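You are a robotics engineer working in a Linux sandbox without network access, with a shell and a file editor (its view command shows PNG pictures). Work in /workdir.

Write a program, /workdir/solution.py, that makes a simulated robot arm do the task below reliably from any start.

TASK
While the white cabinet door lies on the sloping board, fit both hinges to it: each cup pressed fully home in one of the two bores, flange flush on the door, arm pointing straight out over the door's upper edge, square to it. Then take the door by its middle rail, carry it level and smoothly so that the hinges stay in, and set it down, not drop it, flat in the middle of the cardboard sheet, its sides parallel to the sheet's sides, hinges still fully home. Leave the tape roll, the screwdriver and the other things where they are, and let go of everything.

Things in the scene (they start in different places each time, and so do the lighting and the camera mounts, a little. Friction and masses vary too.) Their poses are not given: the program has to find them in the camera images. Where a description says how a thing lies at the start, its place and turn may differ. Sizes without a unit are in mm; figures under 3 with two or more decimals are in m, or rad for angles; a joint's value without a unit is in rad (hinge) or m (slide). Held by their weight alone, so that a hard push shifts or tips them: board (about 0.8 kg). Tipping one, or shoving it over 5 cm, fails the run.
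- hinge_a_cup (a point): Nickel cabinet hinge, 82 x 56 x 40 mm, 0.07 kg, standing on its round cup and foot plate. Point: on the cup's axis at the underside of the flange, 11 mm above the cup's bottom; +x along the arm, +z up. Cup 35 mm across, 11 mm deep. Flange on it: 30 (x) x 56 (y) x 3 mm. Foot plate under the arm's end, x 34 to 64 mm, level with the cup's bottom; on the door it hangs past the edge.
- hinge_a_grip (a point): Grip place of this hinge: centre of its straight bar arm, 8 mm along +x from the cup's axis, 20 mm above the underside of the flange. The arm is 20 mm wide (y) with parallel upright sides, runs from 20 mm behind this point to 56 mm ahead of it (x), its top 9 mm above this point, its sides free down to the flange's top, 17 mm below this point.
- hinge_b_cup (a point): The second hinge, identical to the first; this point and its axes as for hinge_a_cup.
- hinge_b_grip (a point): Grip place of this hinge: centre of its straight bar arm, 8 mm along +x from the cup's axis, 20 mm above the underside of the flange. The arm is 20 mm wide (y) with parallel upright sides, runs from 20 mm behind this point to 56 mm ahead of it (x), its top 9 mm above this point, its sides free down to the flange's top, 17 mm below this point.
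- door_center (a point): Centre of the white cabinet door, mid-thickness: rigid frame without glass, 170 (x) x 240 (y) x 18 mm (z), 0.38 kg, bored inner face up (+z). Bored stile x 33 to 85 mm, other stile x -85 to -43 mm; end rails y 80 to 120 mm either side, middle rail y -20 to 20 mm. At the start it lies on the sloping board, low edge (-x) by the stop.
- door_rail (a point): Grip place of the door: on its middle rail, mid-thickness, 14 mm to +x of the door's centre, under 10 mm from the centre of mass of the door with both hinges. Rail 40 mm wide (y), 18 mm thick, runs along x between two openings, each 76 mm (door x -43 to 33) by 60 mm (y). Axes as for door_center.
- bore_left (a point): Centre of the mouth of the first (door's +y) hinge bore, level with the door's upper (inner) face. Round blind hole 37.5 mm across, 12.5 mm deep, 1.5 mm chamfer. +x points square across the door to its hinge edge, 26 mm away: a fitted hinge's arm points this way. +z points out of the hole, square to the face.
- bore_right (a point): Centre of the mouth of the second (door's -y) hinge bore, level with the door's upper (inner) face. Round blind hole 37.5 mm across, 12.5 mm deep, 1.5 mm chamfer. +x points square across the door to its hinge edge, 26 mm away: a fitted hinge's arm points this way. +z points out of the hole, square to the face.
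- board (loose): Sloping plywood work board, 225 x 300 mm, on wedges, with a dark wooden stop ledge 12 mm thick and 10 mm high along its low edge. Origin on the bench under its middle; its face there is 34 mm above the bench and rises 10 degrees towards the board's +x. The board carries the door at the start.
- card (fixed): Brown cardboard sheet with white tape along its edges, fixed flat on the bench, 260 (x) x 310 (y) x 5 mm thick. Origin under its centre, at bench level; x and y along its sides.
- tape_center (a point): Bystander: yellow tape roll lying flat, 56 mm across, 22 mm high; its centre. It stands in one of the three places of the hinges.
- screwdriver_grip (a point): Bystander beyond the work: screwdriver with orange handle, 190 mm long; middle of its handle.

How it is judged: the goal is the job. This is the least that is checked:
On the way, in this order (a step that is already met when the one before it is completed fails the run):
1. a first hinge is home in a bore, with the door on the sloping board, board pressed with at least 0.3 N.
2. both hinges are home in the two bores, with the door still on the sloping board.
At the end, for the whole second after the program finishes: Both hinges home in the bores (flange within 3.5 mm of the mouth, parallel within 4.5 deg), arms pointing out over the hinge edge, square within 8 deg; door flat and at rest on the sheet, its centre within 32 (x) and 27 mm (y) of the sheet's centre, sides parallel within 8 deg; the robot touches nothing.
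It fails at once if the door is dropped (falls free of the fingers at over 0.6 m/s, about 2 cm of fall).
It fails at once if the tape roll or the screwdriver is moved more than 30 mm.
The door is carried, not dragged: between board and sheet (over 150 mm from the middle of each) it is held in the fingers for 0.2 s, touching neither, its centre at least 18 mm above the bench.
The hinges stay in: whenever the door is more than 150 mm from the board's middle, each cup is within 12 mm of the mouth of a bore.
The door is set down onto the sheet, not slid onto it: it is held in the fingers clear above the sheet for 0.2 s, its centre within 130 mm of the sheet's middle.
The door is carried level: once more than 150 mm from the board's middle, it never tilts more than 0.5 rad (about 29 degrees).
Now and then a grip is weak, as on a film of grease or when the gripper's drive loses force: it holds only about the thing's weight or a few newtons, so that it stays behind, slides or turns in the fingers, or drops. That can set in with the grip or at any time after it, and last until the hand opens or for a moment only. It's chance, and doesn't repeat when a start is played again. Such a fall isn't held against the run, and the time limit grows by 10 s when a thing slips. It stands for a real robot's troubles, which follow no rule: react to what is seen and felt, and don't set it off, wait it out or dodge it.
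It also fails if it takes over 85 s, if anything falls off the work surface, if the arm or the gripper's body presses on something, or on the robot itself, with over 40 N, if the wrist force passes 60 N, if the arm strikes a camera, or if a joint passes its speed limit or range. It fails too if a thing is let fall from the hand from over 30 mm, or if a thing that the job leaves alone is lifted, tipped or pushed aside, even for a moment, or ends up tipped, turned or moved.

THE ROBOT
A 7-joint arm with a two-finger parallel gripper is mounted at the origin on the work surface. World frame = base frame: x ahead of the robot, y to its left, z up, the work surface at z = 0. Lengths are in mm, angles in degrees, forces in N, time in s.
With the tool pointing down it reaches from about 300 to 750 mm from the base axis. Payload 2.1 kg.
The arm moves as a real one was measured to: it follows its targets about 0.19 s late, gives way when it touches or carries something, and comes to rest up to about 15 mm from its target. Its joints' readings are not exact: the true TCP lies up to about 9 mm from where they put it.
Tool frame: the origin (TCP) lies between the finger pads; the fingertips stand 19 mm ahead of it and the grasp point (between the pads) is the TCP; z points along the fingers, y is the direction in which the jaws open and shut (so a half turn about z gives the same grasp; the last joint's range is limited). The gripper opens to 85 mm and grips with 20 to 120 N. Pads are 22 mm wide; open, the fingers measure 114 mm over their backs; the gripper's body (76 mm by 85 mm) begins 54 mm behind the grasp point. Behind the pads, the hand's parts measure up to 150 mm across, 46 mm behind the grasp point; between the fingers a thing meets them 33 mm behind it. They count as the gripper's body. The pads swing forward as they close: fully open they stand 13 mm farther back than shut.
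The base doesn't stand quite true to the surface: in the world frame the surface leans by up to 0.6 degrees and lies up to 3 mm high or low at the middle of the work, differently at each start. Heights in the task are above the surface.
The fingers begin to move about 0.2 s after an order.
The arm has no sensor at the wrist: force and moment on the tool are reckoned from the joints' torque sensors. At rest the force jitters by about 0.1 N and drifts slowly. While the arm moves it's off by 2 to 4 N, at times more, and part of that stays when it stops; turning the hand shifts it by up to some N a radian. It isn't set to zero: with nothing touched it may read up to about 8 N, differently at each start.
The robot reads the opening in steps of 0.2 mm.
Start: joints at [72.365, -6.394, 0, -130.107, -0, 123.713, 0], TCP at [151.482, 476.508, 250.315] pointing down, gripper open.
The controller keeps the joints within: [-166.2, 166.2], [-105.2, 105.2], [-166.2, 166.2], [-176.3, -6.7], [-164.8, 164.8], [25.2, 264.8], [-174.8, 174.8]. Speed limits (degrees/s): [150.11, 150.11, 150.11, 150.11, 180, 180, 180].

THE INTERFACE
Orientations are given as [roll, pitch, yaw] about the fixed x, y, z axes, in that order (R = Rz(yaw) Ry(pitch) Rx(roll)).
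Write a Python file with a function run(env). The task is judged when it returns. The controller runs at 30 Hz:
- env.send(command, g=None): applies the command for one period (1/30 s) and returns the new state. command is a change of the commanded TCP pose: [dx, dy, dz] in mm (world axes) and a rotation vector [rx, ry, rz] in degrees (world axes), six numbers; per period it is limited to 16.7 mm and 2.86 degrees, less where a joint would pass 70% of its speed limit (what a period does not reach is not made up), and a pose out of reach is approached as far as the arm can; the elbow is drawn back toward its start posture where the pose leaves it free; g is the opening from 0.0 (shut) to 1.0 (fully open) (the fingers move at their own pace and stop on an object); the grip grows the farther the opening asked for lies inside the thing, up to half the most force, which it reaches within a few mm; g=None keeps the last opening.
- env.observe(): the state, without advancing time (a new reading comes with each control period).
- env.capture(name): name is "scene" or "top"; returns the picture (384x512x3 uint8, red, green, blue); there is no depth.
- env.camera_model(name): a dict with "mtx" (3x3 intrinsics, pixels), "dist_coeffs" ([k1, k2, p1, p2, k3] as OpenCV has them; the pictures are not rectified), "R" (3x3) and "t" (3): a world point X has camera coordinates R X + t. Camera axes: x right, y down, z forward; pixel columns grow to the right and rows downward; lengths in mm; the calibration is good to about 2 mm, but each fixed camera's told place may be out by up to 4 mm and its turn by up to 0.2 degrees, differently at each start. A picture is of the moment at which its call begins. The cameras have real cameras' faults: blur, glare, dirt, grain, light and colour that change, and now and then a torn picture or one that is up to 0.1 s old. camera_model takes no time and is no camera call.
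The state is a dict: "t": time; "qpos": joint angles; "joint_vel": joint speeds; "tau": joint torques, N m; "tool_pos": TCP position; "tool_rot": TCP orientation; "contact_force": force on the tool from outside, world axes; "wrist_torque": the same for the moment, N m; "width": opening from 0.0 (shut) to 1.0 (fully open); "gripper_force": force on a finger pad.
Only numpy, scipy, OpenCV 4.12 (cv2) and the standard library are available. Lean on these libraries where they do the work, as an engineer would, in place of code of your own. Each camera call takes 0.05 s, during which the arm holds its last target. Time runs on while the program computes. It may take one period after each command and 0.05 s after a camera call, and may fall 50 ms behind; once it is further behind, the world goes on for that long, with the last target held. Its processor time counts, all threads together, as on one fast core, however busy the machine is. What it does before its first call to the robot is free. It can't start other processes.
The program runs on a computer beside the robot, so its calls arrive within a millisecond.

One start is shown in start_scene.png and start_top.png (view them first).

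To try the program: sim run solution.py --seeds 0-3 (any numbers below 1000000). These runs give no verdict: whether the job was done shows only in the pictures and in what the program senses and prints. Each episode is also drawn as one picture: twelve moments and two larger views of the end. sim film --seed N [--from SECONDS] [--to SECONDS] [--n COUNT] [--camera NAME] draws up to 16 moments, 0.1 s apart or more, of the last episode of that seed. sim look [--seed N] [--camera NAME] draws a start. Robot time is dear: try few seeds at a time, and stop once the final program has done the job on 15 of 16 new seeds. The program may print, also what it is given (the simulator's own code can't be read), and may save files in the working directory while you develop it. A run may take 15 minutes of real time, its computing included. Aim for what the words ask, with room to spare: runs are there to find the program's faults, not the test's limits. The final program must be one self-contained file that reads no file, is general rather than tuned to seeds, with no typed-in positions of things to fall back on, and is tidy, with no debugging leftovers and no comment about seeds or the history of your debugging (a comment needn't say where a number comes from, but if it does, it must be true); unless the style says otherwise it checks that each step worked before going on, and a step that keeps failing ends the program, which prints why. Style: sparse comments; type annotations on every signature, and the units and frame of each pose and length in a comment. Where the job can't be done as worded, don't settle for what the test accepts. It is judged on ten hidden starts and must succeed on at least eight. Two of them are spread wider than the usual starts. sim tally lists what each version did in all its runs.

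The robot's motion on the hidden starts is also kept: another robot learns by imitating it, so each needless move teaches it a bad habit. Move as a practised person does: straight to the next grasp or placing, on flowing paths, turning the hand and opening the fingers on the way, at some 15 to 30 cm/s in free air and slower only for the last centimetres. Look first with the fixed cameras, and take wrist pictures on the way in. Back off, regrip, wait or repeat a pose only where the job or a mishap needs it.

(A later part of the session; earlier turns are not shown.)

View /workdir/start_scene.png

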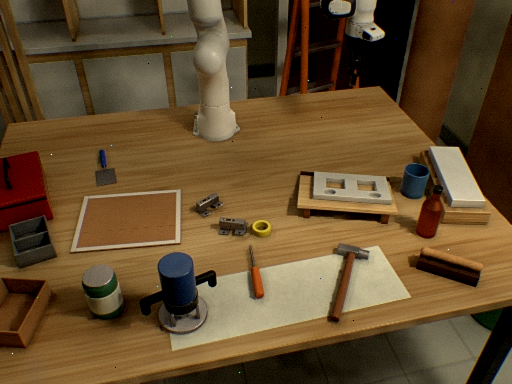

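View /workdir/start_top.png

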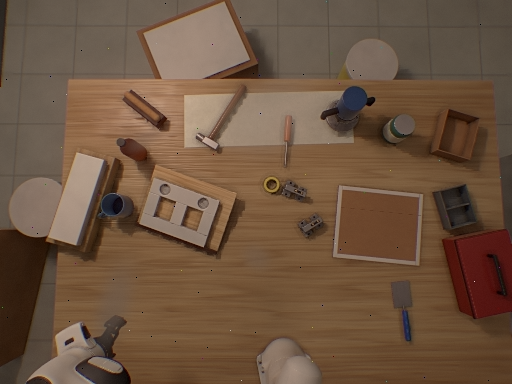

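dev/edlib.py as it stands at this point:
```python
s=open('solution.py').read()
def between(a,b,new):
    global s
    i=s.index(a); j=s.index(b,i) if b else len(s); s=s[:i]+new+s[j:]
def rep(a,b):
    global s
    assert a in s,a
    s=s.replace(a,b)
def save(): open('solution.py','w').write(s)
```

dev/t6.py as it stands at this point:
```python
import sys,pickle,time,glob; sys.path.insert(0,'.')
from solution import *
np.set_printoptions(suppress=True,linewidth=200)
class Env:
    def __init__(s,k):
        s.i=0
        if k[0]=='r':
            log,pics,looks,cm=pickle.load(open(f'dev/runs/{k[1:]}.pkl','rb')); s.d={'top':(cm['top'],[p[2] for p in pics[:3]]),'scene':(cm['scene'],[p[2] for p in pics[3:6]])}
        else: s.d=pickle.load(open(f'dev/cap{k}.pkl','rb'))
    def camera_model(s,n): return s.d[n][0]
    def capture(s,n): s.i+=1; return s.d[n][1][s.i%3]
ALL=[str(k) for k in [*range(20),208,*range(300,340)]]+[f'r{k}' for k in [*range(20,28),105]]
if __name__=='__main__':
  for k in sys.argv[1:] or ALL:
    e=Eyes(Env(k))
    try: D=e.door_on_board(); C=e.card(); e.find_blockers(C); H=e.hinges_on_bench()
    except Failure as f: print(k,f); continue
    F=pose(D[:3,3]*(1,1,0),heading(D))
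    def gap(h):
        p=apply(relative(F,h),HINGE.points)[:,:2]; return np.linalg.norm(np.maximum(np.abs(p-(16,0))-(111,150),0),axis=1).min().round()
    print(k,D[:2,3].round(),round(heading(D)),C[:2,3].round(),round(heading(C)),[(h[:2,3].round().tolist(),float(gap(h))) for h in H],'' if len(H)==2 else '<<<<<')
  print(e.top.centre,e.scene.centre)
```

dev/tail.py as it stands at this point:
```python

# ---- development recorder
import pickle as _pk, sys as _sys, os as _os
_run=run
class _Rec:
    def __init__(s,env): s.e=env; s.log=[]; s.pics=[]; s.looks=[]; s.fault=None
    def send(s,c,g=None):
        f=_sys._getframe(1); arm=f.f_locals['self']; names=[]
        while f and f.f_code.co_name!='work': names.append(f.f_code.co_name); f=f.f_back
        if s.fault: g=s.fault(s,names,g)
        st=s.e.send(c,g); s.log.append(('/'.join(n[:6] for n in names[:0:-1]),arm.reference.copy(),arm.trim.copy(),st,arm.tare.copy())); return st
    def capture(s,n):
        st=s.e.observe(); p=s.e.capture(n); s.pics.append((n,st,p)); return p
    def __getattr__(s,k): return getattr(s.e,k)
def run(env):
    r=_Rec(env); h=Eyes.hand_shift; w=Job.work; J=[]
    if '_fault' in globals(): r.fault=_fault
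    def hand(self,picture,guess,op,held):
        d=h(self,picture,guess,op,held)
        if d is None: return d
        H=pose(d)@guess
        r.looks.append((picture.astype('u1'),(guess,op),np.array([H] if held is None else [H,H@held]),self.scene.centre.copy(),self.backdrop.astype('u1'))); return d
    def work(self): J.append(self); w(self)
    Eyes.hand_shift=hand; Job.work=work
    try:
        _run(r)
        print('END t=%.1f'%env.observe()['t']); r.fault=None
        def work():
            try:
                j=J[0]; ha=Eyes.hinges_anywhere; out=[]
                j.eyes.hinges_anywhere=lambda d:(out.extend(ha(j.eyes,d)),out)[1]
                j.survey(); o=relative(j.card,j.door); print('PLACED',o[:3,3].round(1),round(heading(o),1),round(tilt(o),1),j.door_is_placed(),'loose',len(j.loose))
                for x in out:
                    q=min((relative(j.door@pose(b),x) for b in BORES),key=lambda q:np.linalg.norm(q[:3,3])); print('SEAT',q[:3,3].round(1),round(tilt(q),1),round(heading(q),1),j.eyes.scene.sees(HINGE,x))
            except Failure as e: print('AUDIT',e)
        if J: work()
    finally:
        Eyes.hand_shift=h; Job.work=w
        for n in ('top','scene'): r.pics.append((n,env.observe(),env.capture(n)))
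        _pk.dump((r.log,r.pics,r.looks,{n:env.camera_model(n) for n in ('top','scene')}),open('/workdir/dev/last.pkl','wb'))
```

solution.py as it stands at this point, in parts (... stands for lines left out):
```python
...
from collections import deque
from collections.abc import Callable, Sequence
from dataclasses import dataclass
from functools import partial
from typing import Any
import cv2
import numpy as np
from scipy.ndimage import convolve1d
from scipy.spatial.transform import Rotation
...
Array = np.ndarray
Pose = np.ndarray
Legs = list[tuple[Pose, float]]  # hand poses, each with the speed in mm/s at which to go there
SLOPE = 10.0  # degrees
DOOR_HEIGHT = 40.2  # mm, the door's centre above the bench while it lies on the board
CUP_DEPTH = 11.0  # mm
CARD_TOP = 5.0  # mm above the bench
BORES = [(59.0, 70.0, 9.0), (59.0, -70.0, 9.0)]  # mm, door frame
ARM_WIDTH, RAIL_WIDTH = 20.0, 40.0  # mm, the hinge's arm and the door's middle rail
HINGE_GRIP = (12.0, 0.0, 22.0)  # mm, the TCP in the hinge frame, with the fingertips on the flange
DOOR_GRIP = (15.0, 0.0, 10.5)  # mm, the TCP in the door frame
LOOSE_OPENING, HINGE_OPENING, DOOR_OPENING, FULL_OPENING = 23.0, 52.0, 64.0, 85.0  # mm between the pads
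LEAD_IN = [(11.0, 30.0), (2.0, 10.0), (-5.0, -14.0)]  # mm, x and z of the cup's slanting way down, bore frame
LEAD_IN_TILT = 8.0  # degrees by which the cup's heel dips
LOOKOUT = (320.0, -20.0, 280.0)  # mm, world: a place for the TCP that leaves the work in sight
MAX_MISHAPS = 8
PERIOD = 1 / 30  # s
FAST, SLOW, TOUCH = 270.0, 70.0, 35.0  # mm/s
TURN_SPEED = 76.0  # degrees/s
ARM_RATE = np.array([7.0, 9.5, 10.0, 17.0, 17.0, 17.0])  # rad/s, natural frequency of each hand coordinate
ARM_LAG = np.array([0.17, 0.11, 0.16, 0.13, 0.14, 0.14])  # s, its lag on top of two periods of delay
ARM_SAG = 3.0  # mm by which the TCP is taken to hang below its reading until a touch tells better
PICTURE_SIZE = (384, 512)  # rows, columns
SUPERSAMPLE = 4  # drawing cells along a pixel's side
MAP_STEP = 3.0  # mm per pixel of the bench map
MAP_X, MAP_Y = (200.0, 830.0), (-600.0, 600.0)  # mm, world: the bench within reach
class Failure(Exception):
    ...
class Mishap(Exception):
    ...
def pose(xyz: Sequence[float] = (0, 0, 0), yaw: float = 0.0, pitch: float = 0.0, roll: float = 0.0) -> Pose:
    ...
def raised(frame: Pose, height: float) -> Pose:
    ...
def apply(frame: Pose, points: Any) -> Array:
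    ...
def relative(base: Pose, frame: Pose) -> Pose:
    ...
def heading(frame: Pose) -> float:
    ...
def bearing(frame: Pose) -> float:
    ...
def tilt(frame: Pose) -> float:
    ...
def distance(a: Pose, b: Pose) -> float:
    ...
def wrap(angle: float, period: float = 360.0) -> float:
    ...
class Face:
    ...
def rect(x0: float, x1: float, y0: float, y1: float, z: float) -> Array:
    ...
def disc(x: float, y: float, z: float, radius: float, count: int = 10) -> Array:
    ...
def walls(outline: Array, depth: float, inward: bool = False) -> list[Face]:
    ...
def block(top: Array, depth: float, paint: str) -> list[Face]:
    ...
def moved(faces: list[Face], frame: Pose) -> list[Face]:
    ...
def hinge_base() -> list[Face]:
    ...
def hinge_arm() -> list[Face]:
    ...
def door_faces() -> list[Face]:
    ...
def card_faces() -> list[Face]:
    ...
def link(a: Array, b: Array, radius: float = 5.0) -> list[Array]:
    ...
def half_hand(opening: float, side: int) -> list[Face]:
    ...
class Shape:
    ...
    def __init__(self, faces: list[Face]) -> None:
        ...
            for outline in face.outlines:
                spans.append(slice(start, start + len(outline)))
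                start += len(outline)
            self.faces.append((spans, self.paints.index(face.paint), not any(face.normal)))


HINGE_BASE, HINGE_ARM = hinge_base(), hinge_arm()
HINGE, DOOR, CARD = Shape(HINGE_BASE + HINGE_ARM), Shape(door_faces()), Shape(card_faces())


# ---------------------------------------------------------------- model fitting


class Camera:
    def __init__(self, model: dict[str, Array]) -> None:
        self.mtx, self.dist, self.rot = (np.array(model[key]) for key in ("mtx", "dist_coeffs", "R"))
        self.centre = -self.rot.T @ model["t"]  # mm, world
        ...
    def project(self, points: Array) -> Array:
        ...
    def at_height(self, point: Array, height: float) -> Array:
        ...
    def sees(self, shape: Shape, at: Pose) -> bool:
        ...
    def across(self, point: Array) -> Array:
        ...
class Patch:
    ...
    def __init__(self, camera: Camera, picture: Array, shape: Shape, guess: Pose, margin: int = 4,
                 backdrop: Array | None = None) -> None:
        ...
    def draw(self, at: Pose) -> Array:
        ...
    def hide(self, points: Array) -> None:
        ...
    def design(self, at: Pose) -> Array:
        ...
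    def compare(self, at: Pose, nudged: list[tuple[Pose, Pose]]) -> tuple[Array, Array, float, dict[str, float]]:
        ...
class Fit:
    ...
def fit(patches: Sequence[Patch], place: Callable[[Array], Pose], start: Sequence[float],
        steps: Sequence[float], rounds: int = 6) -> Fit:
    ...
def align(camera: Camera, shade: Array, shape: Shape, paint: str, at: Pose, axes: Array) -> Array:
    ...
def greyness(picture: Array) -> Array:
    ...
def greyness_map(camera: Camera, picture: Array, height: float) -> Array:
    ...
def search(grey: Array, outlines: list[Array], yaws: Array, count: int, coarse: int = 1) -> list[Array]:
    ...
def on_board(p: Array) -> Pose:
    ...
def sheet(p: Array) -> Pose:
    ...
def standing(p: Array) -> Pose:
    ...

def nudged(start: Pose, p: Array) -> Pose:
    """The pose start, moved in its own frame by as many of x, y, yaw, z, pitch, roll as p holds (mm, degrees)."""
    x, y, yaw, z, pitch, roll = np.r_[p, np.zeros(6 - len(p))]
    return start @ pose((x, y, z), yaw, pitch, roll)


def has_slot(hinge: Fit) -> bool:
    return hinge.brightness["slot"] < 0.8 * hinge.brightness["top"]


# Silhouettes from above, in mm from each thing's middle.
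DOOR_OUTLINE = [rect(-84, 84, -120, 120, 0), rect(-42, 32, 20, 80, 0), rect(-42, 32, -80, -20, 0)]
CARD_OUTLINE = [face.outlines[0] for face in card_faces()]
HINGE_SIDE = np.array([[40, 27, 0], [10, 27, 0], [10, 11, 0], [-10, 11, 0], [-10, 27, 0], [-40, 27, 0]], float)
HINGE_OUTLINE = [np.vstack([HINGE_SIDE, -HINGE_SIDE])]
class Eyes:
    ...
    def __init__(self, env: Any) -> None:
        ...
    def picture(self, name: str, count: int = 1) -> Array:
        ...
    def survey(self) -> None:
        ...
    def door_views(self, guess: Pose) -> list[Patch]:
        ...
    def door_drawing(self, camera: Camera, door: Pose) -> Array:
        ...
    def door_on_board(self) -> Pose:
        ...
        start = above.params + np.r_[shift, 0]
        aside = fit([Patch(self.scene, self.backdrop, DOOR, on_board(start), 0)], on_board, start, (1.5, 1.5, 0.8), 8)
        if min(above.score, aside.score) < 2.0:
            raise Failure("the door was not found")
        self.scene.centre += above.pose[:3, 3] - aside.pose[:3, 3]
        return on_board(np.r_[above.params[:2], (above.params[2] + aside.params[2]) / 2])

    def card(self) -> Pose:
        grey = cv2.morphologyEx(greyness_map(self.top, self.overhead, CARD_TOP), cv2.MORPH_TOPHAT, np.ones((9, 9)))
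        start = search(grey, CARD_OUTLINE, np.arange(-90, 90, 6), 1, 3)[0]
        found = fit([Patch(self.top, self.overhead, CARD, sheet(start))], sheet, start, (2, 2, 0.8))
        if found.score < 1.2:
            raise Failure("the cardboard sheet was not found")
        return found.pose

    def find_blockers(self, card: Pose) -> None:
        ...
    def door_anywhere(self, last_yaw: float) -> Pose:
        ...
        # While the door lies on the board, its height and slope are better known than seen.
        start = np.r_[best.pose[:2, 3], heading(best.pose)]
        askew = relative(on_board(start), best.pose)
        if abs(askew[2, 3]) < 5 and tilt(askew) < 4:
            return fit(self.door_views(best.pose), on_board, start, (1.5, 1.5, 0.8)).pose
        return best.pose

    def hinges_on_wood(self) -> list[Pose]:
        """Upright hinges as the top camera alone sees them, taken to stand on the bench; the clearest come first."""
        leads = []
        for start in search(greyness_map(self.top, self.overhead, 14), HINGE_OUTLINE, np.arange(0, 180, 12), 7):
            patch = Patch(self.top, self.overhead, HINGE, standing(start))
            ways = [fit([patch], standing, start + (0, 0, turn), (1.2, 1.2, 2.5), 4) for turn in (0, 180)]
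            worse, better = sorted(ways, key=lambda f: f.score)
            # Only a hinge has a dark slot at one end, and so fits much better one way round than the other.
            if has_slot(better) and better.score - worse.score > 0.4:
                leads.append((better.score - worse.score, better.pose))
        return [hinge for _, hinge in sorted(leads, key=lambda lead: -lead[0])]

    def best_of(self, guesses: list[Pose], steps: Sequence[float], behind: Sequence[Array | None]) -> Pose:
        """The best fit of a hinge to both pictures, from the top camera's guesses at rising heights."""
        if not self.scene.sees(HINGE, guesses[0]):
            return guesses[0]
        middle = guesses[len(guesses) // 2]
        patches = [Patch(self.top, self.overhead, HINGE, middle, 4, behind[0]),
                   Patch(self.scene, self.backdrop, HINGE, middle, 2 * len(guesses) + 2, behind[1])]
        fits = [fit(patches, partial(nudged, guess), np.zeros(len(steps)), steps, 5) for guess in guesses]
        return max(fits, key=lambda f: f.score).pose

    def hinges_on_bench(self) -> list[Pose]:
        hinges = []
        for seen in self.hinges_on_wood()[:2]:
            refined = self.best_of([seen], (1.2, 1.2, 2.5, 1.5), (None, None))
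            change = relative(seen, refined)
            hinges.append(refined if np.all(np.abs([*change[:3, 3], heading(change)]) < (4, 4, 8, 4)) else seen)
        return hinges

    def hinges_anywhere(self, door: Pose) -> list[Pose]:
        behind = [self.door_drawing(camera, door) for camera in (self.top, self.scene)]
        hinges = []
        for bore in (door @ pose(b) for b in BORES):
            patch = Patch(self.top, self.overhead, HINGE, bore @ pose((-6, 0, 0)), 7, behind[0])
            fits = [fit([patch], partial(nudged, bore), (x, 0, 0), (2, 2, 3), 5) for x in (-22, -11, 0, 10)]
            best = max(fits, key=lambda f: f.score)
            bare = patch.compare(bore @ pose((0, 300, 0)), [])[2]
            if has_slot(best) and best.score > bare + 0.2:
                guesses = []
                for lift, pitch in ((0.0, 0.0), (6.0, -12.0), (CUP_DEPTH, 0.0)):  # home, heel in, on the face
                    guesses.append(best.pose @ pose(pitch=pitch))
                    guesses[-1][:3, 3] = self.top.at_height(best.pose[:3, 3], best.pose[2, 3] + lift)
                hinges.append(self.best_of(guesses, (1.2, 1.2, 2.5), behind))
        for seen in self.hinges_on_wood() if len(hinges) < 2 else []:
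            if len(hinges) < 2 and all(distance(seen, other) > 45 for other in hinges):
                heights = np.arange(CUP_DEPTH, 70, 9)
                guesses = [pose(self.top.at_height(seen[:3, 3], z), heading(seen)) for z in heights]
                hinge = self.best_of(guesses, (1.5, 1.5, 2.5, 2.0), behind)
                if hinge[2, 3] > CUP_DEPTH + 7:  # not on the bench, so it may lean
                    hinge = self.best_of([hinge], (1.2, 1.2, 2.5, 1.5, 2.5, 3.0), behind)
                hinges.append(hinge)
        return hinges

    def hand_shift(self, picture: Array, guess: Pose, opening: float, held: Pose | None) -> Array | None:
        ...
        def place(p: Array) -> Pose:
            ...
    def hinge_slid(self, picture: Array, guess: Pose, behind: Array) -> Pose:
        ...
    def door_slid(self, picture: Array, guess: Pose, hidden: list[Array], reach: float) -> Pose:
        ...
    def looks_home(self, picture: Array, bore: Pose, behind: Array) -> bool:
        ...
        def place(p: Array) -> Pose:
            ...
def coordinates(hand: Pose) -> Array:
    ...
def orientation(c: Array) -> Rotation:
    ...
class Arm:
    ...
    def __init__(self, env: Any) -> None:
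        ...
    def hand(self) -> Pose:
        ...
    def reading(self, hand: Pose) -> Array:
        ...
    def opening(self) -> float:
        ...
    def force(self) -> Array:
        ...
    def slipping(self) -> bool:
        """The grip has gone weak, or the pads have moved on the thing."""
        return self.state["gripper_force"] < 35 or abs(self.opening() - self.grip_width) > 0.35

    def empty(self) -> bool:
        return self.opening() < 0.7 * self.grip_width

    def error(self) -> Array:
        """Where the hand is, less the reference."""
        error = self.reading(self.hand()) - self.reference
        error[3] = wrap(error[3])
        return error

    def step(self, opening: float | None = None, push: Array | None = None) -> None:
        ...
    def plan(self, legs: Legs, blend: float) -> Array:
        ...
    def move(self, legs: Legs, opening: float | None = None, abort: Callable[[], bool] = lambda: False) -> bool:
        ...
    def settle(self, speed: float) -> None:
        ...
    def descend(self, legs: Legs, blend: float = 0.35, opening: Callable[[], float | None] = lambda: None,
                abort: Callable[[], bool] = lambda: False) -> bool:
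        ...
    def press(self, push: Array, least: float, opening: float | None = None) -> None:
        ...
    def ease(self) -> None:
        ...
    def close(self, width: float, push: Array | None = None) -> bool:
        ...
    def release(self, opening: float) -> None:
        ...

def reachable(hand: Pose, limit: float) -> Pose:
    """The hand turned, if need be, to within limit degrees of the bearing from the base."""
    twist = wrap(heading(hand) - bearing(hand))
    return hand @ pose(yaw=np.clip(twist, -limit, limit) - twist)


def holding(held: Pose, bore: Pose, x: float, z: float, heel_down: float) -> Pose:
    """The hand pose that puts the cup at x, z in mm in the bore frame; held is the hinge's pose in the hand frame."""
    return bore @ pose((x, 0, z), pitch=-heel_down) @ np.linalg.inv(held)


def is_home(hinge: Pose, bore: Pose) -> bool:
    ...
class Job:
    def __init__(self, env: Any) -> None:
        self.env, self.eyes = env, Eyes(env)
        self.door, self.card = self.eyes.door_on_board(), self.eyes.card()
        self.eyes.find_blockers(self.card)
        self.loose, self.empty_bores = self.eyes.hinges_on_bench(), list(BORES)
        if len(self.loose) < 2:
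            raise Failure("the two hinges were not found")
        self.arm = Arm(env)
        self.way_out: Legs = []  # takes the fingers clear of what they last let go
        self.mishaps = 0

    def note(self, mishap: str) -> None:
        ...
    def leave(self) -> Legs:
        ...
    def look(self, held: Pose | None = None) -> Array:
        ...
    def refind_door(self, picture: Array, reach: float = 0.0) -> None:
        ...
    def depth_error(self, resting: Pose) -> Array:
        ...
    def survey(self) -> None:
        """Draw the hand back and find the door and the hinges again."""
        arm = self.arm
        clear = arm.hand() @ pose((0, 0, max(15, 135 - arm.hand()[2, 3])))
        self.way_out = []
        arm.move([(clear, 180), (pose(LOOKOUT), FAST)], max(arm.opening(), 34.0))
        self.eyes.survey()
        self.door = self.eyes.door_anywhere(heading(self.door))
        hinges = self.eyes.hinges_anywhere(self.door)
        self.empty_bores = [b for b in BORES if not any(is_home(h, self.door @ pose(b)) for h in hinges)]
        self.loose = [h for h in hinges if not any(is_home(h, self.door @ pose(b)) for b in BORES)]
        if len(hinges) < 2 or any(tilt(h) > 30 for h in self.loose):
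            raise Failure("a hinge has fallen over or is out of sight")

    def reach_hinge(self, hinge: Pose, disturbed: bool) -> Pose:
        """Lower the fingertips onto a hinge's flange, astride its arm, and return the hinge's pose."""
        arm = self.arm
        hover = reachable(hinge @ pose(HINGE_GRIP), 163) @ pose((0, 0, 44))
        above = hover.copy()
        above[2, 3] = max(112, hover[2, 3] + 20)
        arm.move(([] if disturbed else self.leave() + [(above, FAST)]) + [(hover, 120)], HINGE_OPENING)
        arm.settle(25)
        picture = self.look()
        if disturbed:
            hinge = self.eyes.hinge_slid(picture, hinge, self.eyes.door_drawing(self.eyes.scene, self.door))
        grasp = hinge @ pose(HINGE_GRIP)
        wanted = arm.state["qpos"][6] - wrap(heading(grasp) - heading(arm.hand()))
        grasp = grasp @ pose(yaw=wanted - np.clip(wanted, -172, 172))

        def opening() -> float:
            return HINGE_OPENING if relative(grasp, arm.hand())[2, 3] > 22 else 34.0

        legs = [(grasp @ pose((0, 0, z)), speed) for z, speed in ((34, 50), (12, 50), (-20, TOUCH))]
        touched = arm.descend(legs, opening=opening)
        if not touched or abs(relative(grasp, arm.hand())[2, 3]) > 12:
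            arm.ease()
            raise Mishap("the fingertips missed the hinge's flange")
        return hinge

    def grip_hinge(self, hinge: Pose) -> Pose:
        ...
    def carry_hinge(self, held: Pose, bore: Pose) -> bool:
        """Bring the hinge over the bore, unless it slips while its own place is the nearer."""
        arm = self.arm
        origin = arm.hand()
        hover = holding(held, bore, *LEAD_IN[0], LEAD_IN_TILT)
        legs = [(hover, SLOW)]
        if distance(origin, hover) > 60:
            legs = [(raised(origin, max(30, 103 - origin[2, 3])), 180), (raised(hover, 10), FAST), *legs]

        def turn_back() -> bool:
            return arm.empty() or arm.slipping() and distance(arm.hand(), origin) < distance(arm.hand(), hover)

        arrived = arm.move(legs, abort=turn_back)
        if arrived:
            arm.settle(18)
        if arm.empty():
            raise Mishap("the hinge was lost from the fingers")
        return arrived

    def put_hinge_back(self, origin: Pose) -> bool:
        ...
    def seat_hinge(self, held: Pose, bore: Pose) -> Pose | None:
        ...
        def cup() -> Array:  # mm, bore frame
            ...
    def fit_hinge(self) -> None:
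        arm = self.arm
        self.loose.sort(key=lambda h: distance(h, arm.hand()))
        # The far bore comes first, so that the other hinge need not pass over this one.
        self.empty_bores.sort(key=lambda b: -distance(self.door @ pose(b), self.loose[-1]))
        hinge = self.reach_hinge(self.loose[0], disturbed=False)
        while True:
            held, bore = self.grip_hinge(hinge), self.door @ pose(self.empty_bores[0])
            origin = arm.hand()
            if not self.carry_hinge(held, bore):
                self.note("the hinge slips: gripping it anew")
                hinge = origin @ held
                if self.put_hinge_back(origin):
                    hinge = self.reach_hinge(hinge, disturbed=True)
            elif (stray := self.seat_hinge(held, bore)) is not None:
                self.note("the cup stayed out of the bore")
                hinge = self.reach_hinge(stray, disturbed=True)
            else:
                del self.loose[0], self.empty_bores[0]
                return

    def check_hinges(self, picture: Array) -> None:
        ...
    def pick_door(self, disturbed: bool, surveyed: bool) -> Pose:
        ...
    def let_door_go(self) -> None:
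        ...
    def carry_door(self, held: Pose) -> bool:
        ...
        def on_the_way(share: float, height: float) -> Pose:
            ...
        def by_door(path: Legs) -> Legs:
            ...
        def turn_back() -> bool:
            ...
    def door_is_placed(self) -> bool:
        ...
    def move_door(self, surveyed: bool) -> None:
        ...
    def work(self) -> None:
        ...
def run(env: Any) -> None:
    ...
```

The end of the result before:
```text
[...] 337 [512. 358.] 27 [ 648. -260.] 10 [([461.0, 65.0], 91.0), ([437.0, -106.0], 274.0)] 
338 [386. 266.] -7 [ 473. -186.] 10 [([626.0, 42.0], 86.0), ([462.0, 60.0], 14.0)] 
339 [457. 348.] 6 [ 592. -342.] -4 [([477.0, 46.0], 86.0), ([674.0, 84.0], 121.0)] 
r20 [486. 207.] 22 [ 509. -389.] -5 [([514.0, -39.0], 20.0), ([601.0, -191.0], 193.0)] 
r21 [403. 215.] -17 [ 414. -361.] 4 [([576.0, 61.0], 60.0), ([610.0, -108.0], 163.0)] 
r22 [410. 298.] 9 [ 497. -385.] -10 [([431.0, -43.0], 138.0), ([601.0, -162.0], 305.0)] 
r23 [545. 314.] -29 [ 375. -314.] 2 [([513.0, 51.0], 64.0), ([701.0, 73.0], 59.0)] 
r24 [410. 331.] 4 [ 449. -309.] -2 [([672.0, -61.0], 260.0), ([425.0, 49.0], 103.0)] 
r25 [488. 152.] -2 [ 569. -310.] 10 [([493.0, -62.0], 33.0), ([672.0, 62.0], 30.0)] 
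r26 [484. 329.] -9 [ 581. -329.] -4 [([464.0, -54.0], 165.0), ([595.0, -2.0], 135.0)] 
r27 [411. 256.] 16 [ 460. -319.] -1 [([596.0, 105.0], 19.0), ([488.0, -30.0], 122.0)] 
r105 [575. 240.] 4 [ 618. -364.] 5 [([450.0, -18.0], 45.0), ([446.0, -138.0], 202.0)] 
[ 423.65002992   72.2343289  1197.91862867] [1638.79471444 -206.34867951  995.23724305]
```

```bash
cd /workdir && cat > dev/t7.py <<'EOF'
import sys; sys.path[:0]=['.','dev']
from t6 import *
T=[]
for k in ['208','300','338','335','r27','r20','312','3','325','r25']:
    e=Eyes(Env(k)); D=e.door_on_board(); e.find_blockers(e.card())
    H=e.hinges_on_bench()
    if k=='208':
        g=standing([546,93,14]); P=[Patch(e.top,e.overhead,HINGE,g),Patch(e.scene,e.backdrop,HINGE,g)]
        P[0].hide(apply(D,rect(-97,128,-170,170,-9))); f=fit(P,standing,[546,93,14],(1.2,1.2,2.5),8); H.append(f.pose); print(f.params,f.score)
    # rectify on the board plane
    u,v=np.meshgrid(np.arange(200,-120,-.8),np.arange(240,-200,-.8),indexing='ij')
    px=e.top.project(apply(D,np.dstack([u,v,u*0-9]))).astype('f4'); im=cv2.remap(e.overhead,px,None,cv2.INTER_CUBIC).clip(0,255).astype('u1')[...,::-1].copy()
    def uv(p): return np.rint(np.c_[(240-p[:,1])/.8,(200-p[:,0])/.8]).astype('i4')
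    cv2.polylines(im,[uv(rect(-97,128,-150,150,0))],True,(255,0,0),1)
    for h in H:
        for r,c in ((rect(-15,15,-28,28,0),(0,255,0)),(rect(34,64,-24,24,0),(0,255,0)),(rect(1,23,-38,38,0),(0,0,255))):
            w=apply(h,r); n=D[:3,2]; w[:,2]=(n@apply(D,(0,0,-9))-w[:,:2]@n[:2])/n[2]
            cv2.polylines(im,[uv(apply(np.linalg.inv(D),w))],True,c,1)
    cv2.putText(im,k,(3,20),0,.7,(0,255,255),2); T.append(im)
T+=[T[0]*0]*2
cv2.imwrite('dev/a.png',np.vstack([np.hstack(T[i:i+4]) for i in range(0,12,4)]))
EOF
python dev/t7.py
```

View /workdir/dev/a.png

```text
[545.25472152  94.20418452  11.31353144] 3.4333574568385217
```

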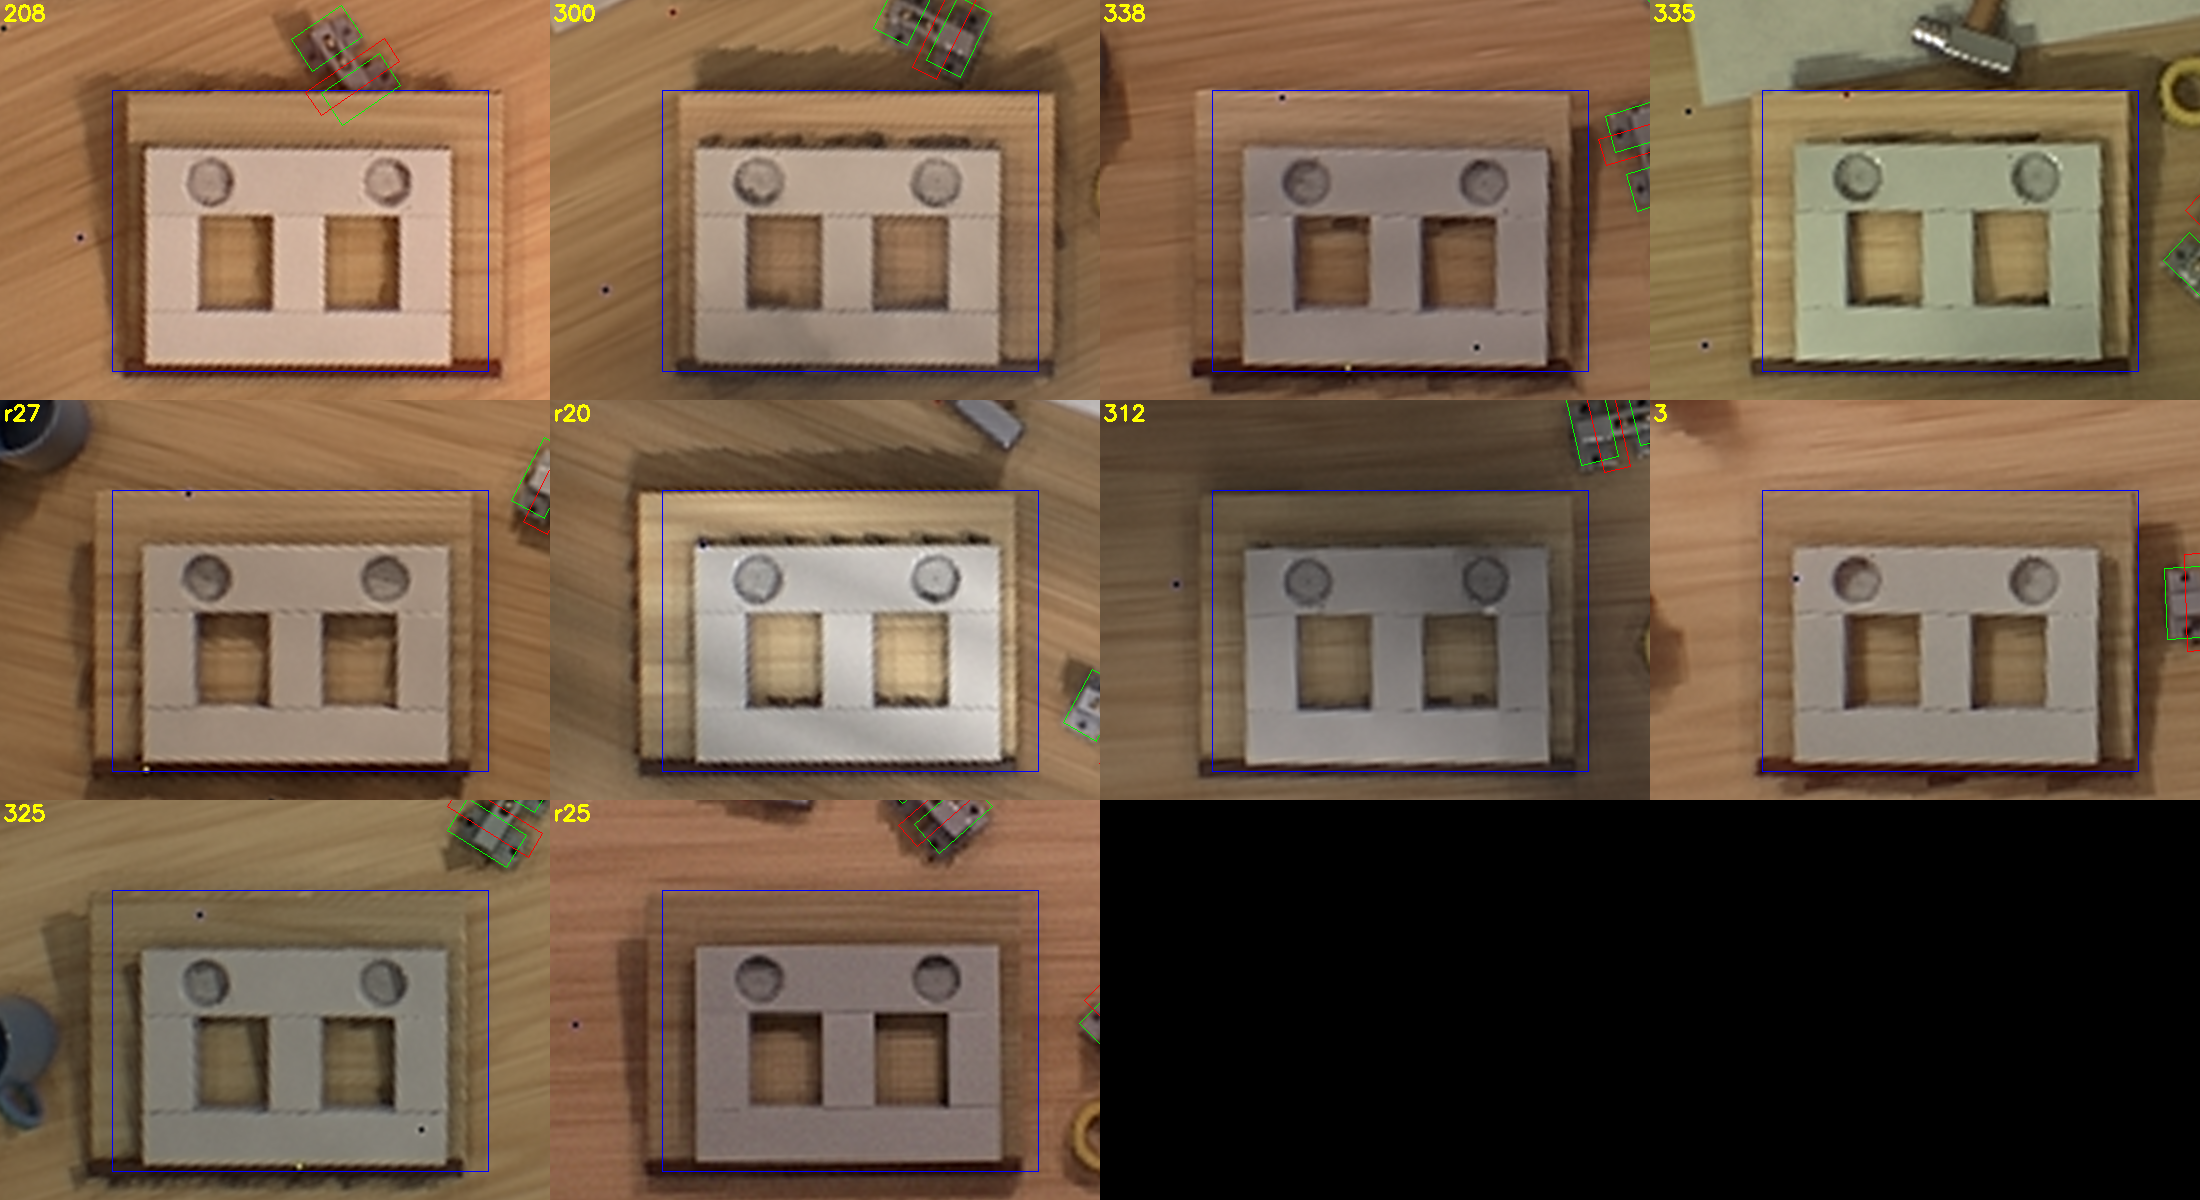

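```bash
cd /workdir && cp solution.py dev/solution_v23.py && cat > dev/ed.py <<'EOF'
from edlib import *
rep('''HINGE, DOOR, CARD = Shape(HINGE_BASE + HINGE_ARM), Shape(door_faces()), Shape(card_faces())
''','''HINGE, DOOR, CARD = Shape(HINGE_BASE + HINGE_ARM), Shape(door_faces()), Shape(card_faces())
BOARD_FACE = rect(-97, 128, -150, 150, -9)  # mm, board frame: that of a door lying centred against the stop
BOARD = Shape(block(BOARD_FACE, 12, "plywood") + block(rect(-98, -86, -150, 150, 1), 10, "stop"))
''')
rep('''def has_slot(''','''def board_gap(board: Pose, points: Array) -> float:
    """Least horizontal distance in mm from world points to the board's outline; negative inside it."""
    outline = apply(board, BOARD_FACE)[:, :2].astype(np.float32)
    return -max(cv2.pointPolygonTest(outline, (x, y), True) for x, y, _ in points)


def has_slot(''')
rep('''    def card(self) -> Pose:''','''    def board_under(self, door: Pose) -> Pose:
        patch = Patch(self.top, self.overhead, BOARD, door, 7)
        patch.hide(apply(door, DOOR_OUTLINE[0]))
        return fit([patch], lambda p: nudged(door, np.r_[0, p]), (0,), (3,)).pose

    def card(self) -> Pose:''')
rep('''    def hinges_on_wood(self) -> list[Pose]:''','''    def hinge_from_above(self, guess: Pose, board: Pose, behind: Array | None = None) -> Patch:
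        patch = Patch(self.top, self.overhead, HINGE, guess, 4, behind)
        if board_gap(board, apply(guess, [(24.5, 0, 0)])) > -10:  # beside the board, which may overhang it
            patch.hide(apply(board, BOARD_FACE))
        return patch

    def hinges_on_wood(self, board: Pose) -> list[Pose]:''')
rep("patch = Patch(self.top, self.overhead, HINGE, standing(start))","patch = self.hinge_from_above(standing(start), board)")
rep("steps: Sequence[float], behind: Sequence[Array | None]) -> Pose:","steps: Sequence[float], board: Pose, behind: Sequence[Array | None]) -> Pose:")
rep("patches = [Patch(self.top, self.overhead, HINGE, middle, 4, behind[0]),","patches = [self.hinge_from_above(middle, board, behind[0]),")
rep("def hinges_on_bench(self) ->","def hinges_on_bench(self, board: Pose) ->")
rep("self.hinges_on_wood()[:2]","self.hinges_on_wood(board)[:2]")
rep("1.5), (None, None))","1.5), board, (None, None))")
rep("def hinges_anywhere(self, door: Pose)","def hinges_anywhere(self, door: Pose, board: Pose)")
rep("(1.2, 1.2, 2.5), behind))","(1.2, 1.2, 2.5), board, behind))")
rep("self.hinges_on_wood() if","self.hinges_on_wood(board) if")
rep("2.0), behind)","2.0), board, behind)")
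rep("3.0), behind)","3.0), board, behind)")
rep('''        self.eyes.find_blockers(self.card)
        self.loose, self.empty_bores = self.eyes.hinges_on_bench(), list(BORES)
''','''        self.board = self.eyes.board_under(self.door)
        self.eyes.find_blockers(self.card)
        self.loose, self.empty_bores = self.eyes.hinges_on_bench(self.board), list(BORES)
''')
rep("self.eyes.hinges_anywhere(self.door)","self.eyes.hinges_anywhere(self.door, self.board)")
between('''    def reach_hinge(''','''        def opening() -> float:
            return HINGE_OPENING if''','''    def hover_over(self, grasp: Pose, direct: bool, opening: float) -> Array:
        """Bring the open fingers just above a grasp, and return the picture that tells where they are."""
        hover = reachable(grasp, 163) @ pose((0, 0, 44))
        above = raised(hover, max(112 - hover[2, 3], 20))
        self.arm.move(([] if direct else self.leave() + [(above, FAST)]) + [(hover, 120)], opening)
        self.arm.settle(25)
        return self.look()

    def room(self, hinge: Pose) -> float:
        """The gap in mm between the board and a hinge with the open fingers astride it."""
        return board_gap(self.board, apply(hinge, np.vstack([HINGE.points, fingers(HINGE_OPENING) + HINGE_GRIP])))

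    def draw_out(self, hinge: Pose) -> Pose:
        """Slide a hinge clear of the board by the part of its arm that is most in the open; return its new pose."""
        arm, opening = self.arm, 40.0
        grasps = [hinge @ pose((x, 0, 27)) for x in (0, 26, 52)]
        grasp = max(grasps, key=lambda g: board_gap(self.board, apply(g, fingers(opening))))
        if board_gap(self.board, apply(grasp, fingers(opening))) < -3:
            raise Failure("a hinge stands too far under the board to be gripped")
        self.hover_over(grasp, False, opening)
        if arm.descend([(arm.turnable(grasp), 50)]):
            arm.ease()
        if relative(grasp, arm.hand())[2, 3] > 12 or not arm.close(ARM_WIDTH):
            arm.release(opening)
            raise Mishap("the fingers did not get hold of the hinge by the board")
        shifts = (pose(apply(pose(yaw=heading(self.board) + side), (reach, 0, 0)))
                  for reach in range(10, 200, 5) for side in (0, -90, 90, 180))
        shift = next(s for s in shifts if self.room(s @ hinge) > 15)
        held_on = arm.move([(shift @ arm.hand(), SLOW)], abort=arm.slipping)
        arm.settle(18)
        arm.release(opening)
        if not held_on:
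            raise Mishap("the hinge slipped while it was drawn from the board")
        return shift @ hinge

    def reach_hinge(self, hinge: Pose, disturbed: bool) -> Pose:
        """Lower the fingertips onto a hinge's flange, astride its arm, and return the hinge's pose."""
        arm = self.arm
        picture = self.hover_over(hinge @ pose(HINGE_GRIP), disturbed, HINGE_OPENING)
        if disturbed:
            hinge = self.eyes.hinge_slid(picture, hinge, self.eyes.door_drawing(self.eyes.scene, self.door))
        grasp = arm.turnable(hinge @ pose(HINGE_GRIP))

''')
rep('''    def error(self) -> Array:''','''    def turnable(self, hand: Pose) -> Pose:
        """A nearby hand pose, turned back as far as the last joint's range demands."""
        wanted = self.state["qpos"][6] - wrap(heading(hand) - heading(self.hand()))
        return hand @ pose(yaw=wanted - np.clip(wanted, -172, 172))

    def error(self) -> Array:''')
rep('''def holding(''','''def fingers(opening: float) -> Array:
    """The corners of the ground that the two fingers cover, in mm in the hand frame."""
    return rect(-11, 11, -opening / 2 - 12, opening / 2 + 12, 0)


def holding(''')
rep("        if distance(origin, hover) > 60:\n","        if np.linalg.norm(hover[:3, 3] - origin[:3, 3]) > 60:\n")
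rep('''        self.loose.sort(key=lambda h: distance(h, arm.hand()))
        # The far bore comes first, so that the other hinge need not pass over this one.
''','''        # The near hinge and the far bore come first, so that the fitted hinge is not in the way of the other.
        self.loose.sort(key=lambda h: distance(h, self.door))
''')
rep('''        hinge = self.reach_hinge(self.loose[0], disturbed=False)
''','''        hinge = self.loose[0]
        crowded = hinge[2, 3] < CUP_DEPTH + 8 and self.room(hinge) < 7
        hinge = self.reach_hinge(self.draw_out(hinge) if crowded else hinge, disturbed=crowded)
''')
save()
EOF
python dev/ed.py; awk 'length>120{print FNR": "length}' solution.py
sed -i 's/lambda d:(out.extend(ha(j.eyes,d)),out)/lambda d,b:(out.extend(ha(j.eyes,d,b)),out)/' dev/tail.py
python - <<'EOF'
s=open('/workdir/dev/t6.py').read()
s=s[:s.index("if __name__")]+'''if __name__=='__main__':
  import solution_v23 as old
  for k in sys.argv[1:] or ALL:
    t=time.process_time(); e=Eyes(Env(k)); D=e.door_on_board(); C=e.card(); B=e.board_under(D); e.find_blockers(C); H=e.hinges_on_bench(B); t=time.process_time()-t
    o=old.Eyes(Env(k)); o.door_on_board(); o.find_blockers(o.card()); O=o.hinges_on_bench()
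    j=Job.__new__(Job); j.board=B
    print(k,round(t,2),relative(D,B)[1,3].round(1),[round(j.room(h)) for h in H],len(e.hinges_on_wood(B)),[round(min(distance(h,x) for x in O),1) for h in H],'' if len(H)==2 else '<<<<<')
'''
open('/workdir/dev/t6.py','w').write(s)
EOF
python dev/t6.py | column -c 200
```

```text
bash: column: command not found
Exception ignored on flushing sys.stdout:
BrokenPipeError: [Errno 32] Broken pipe
```

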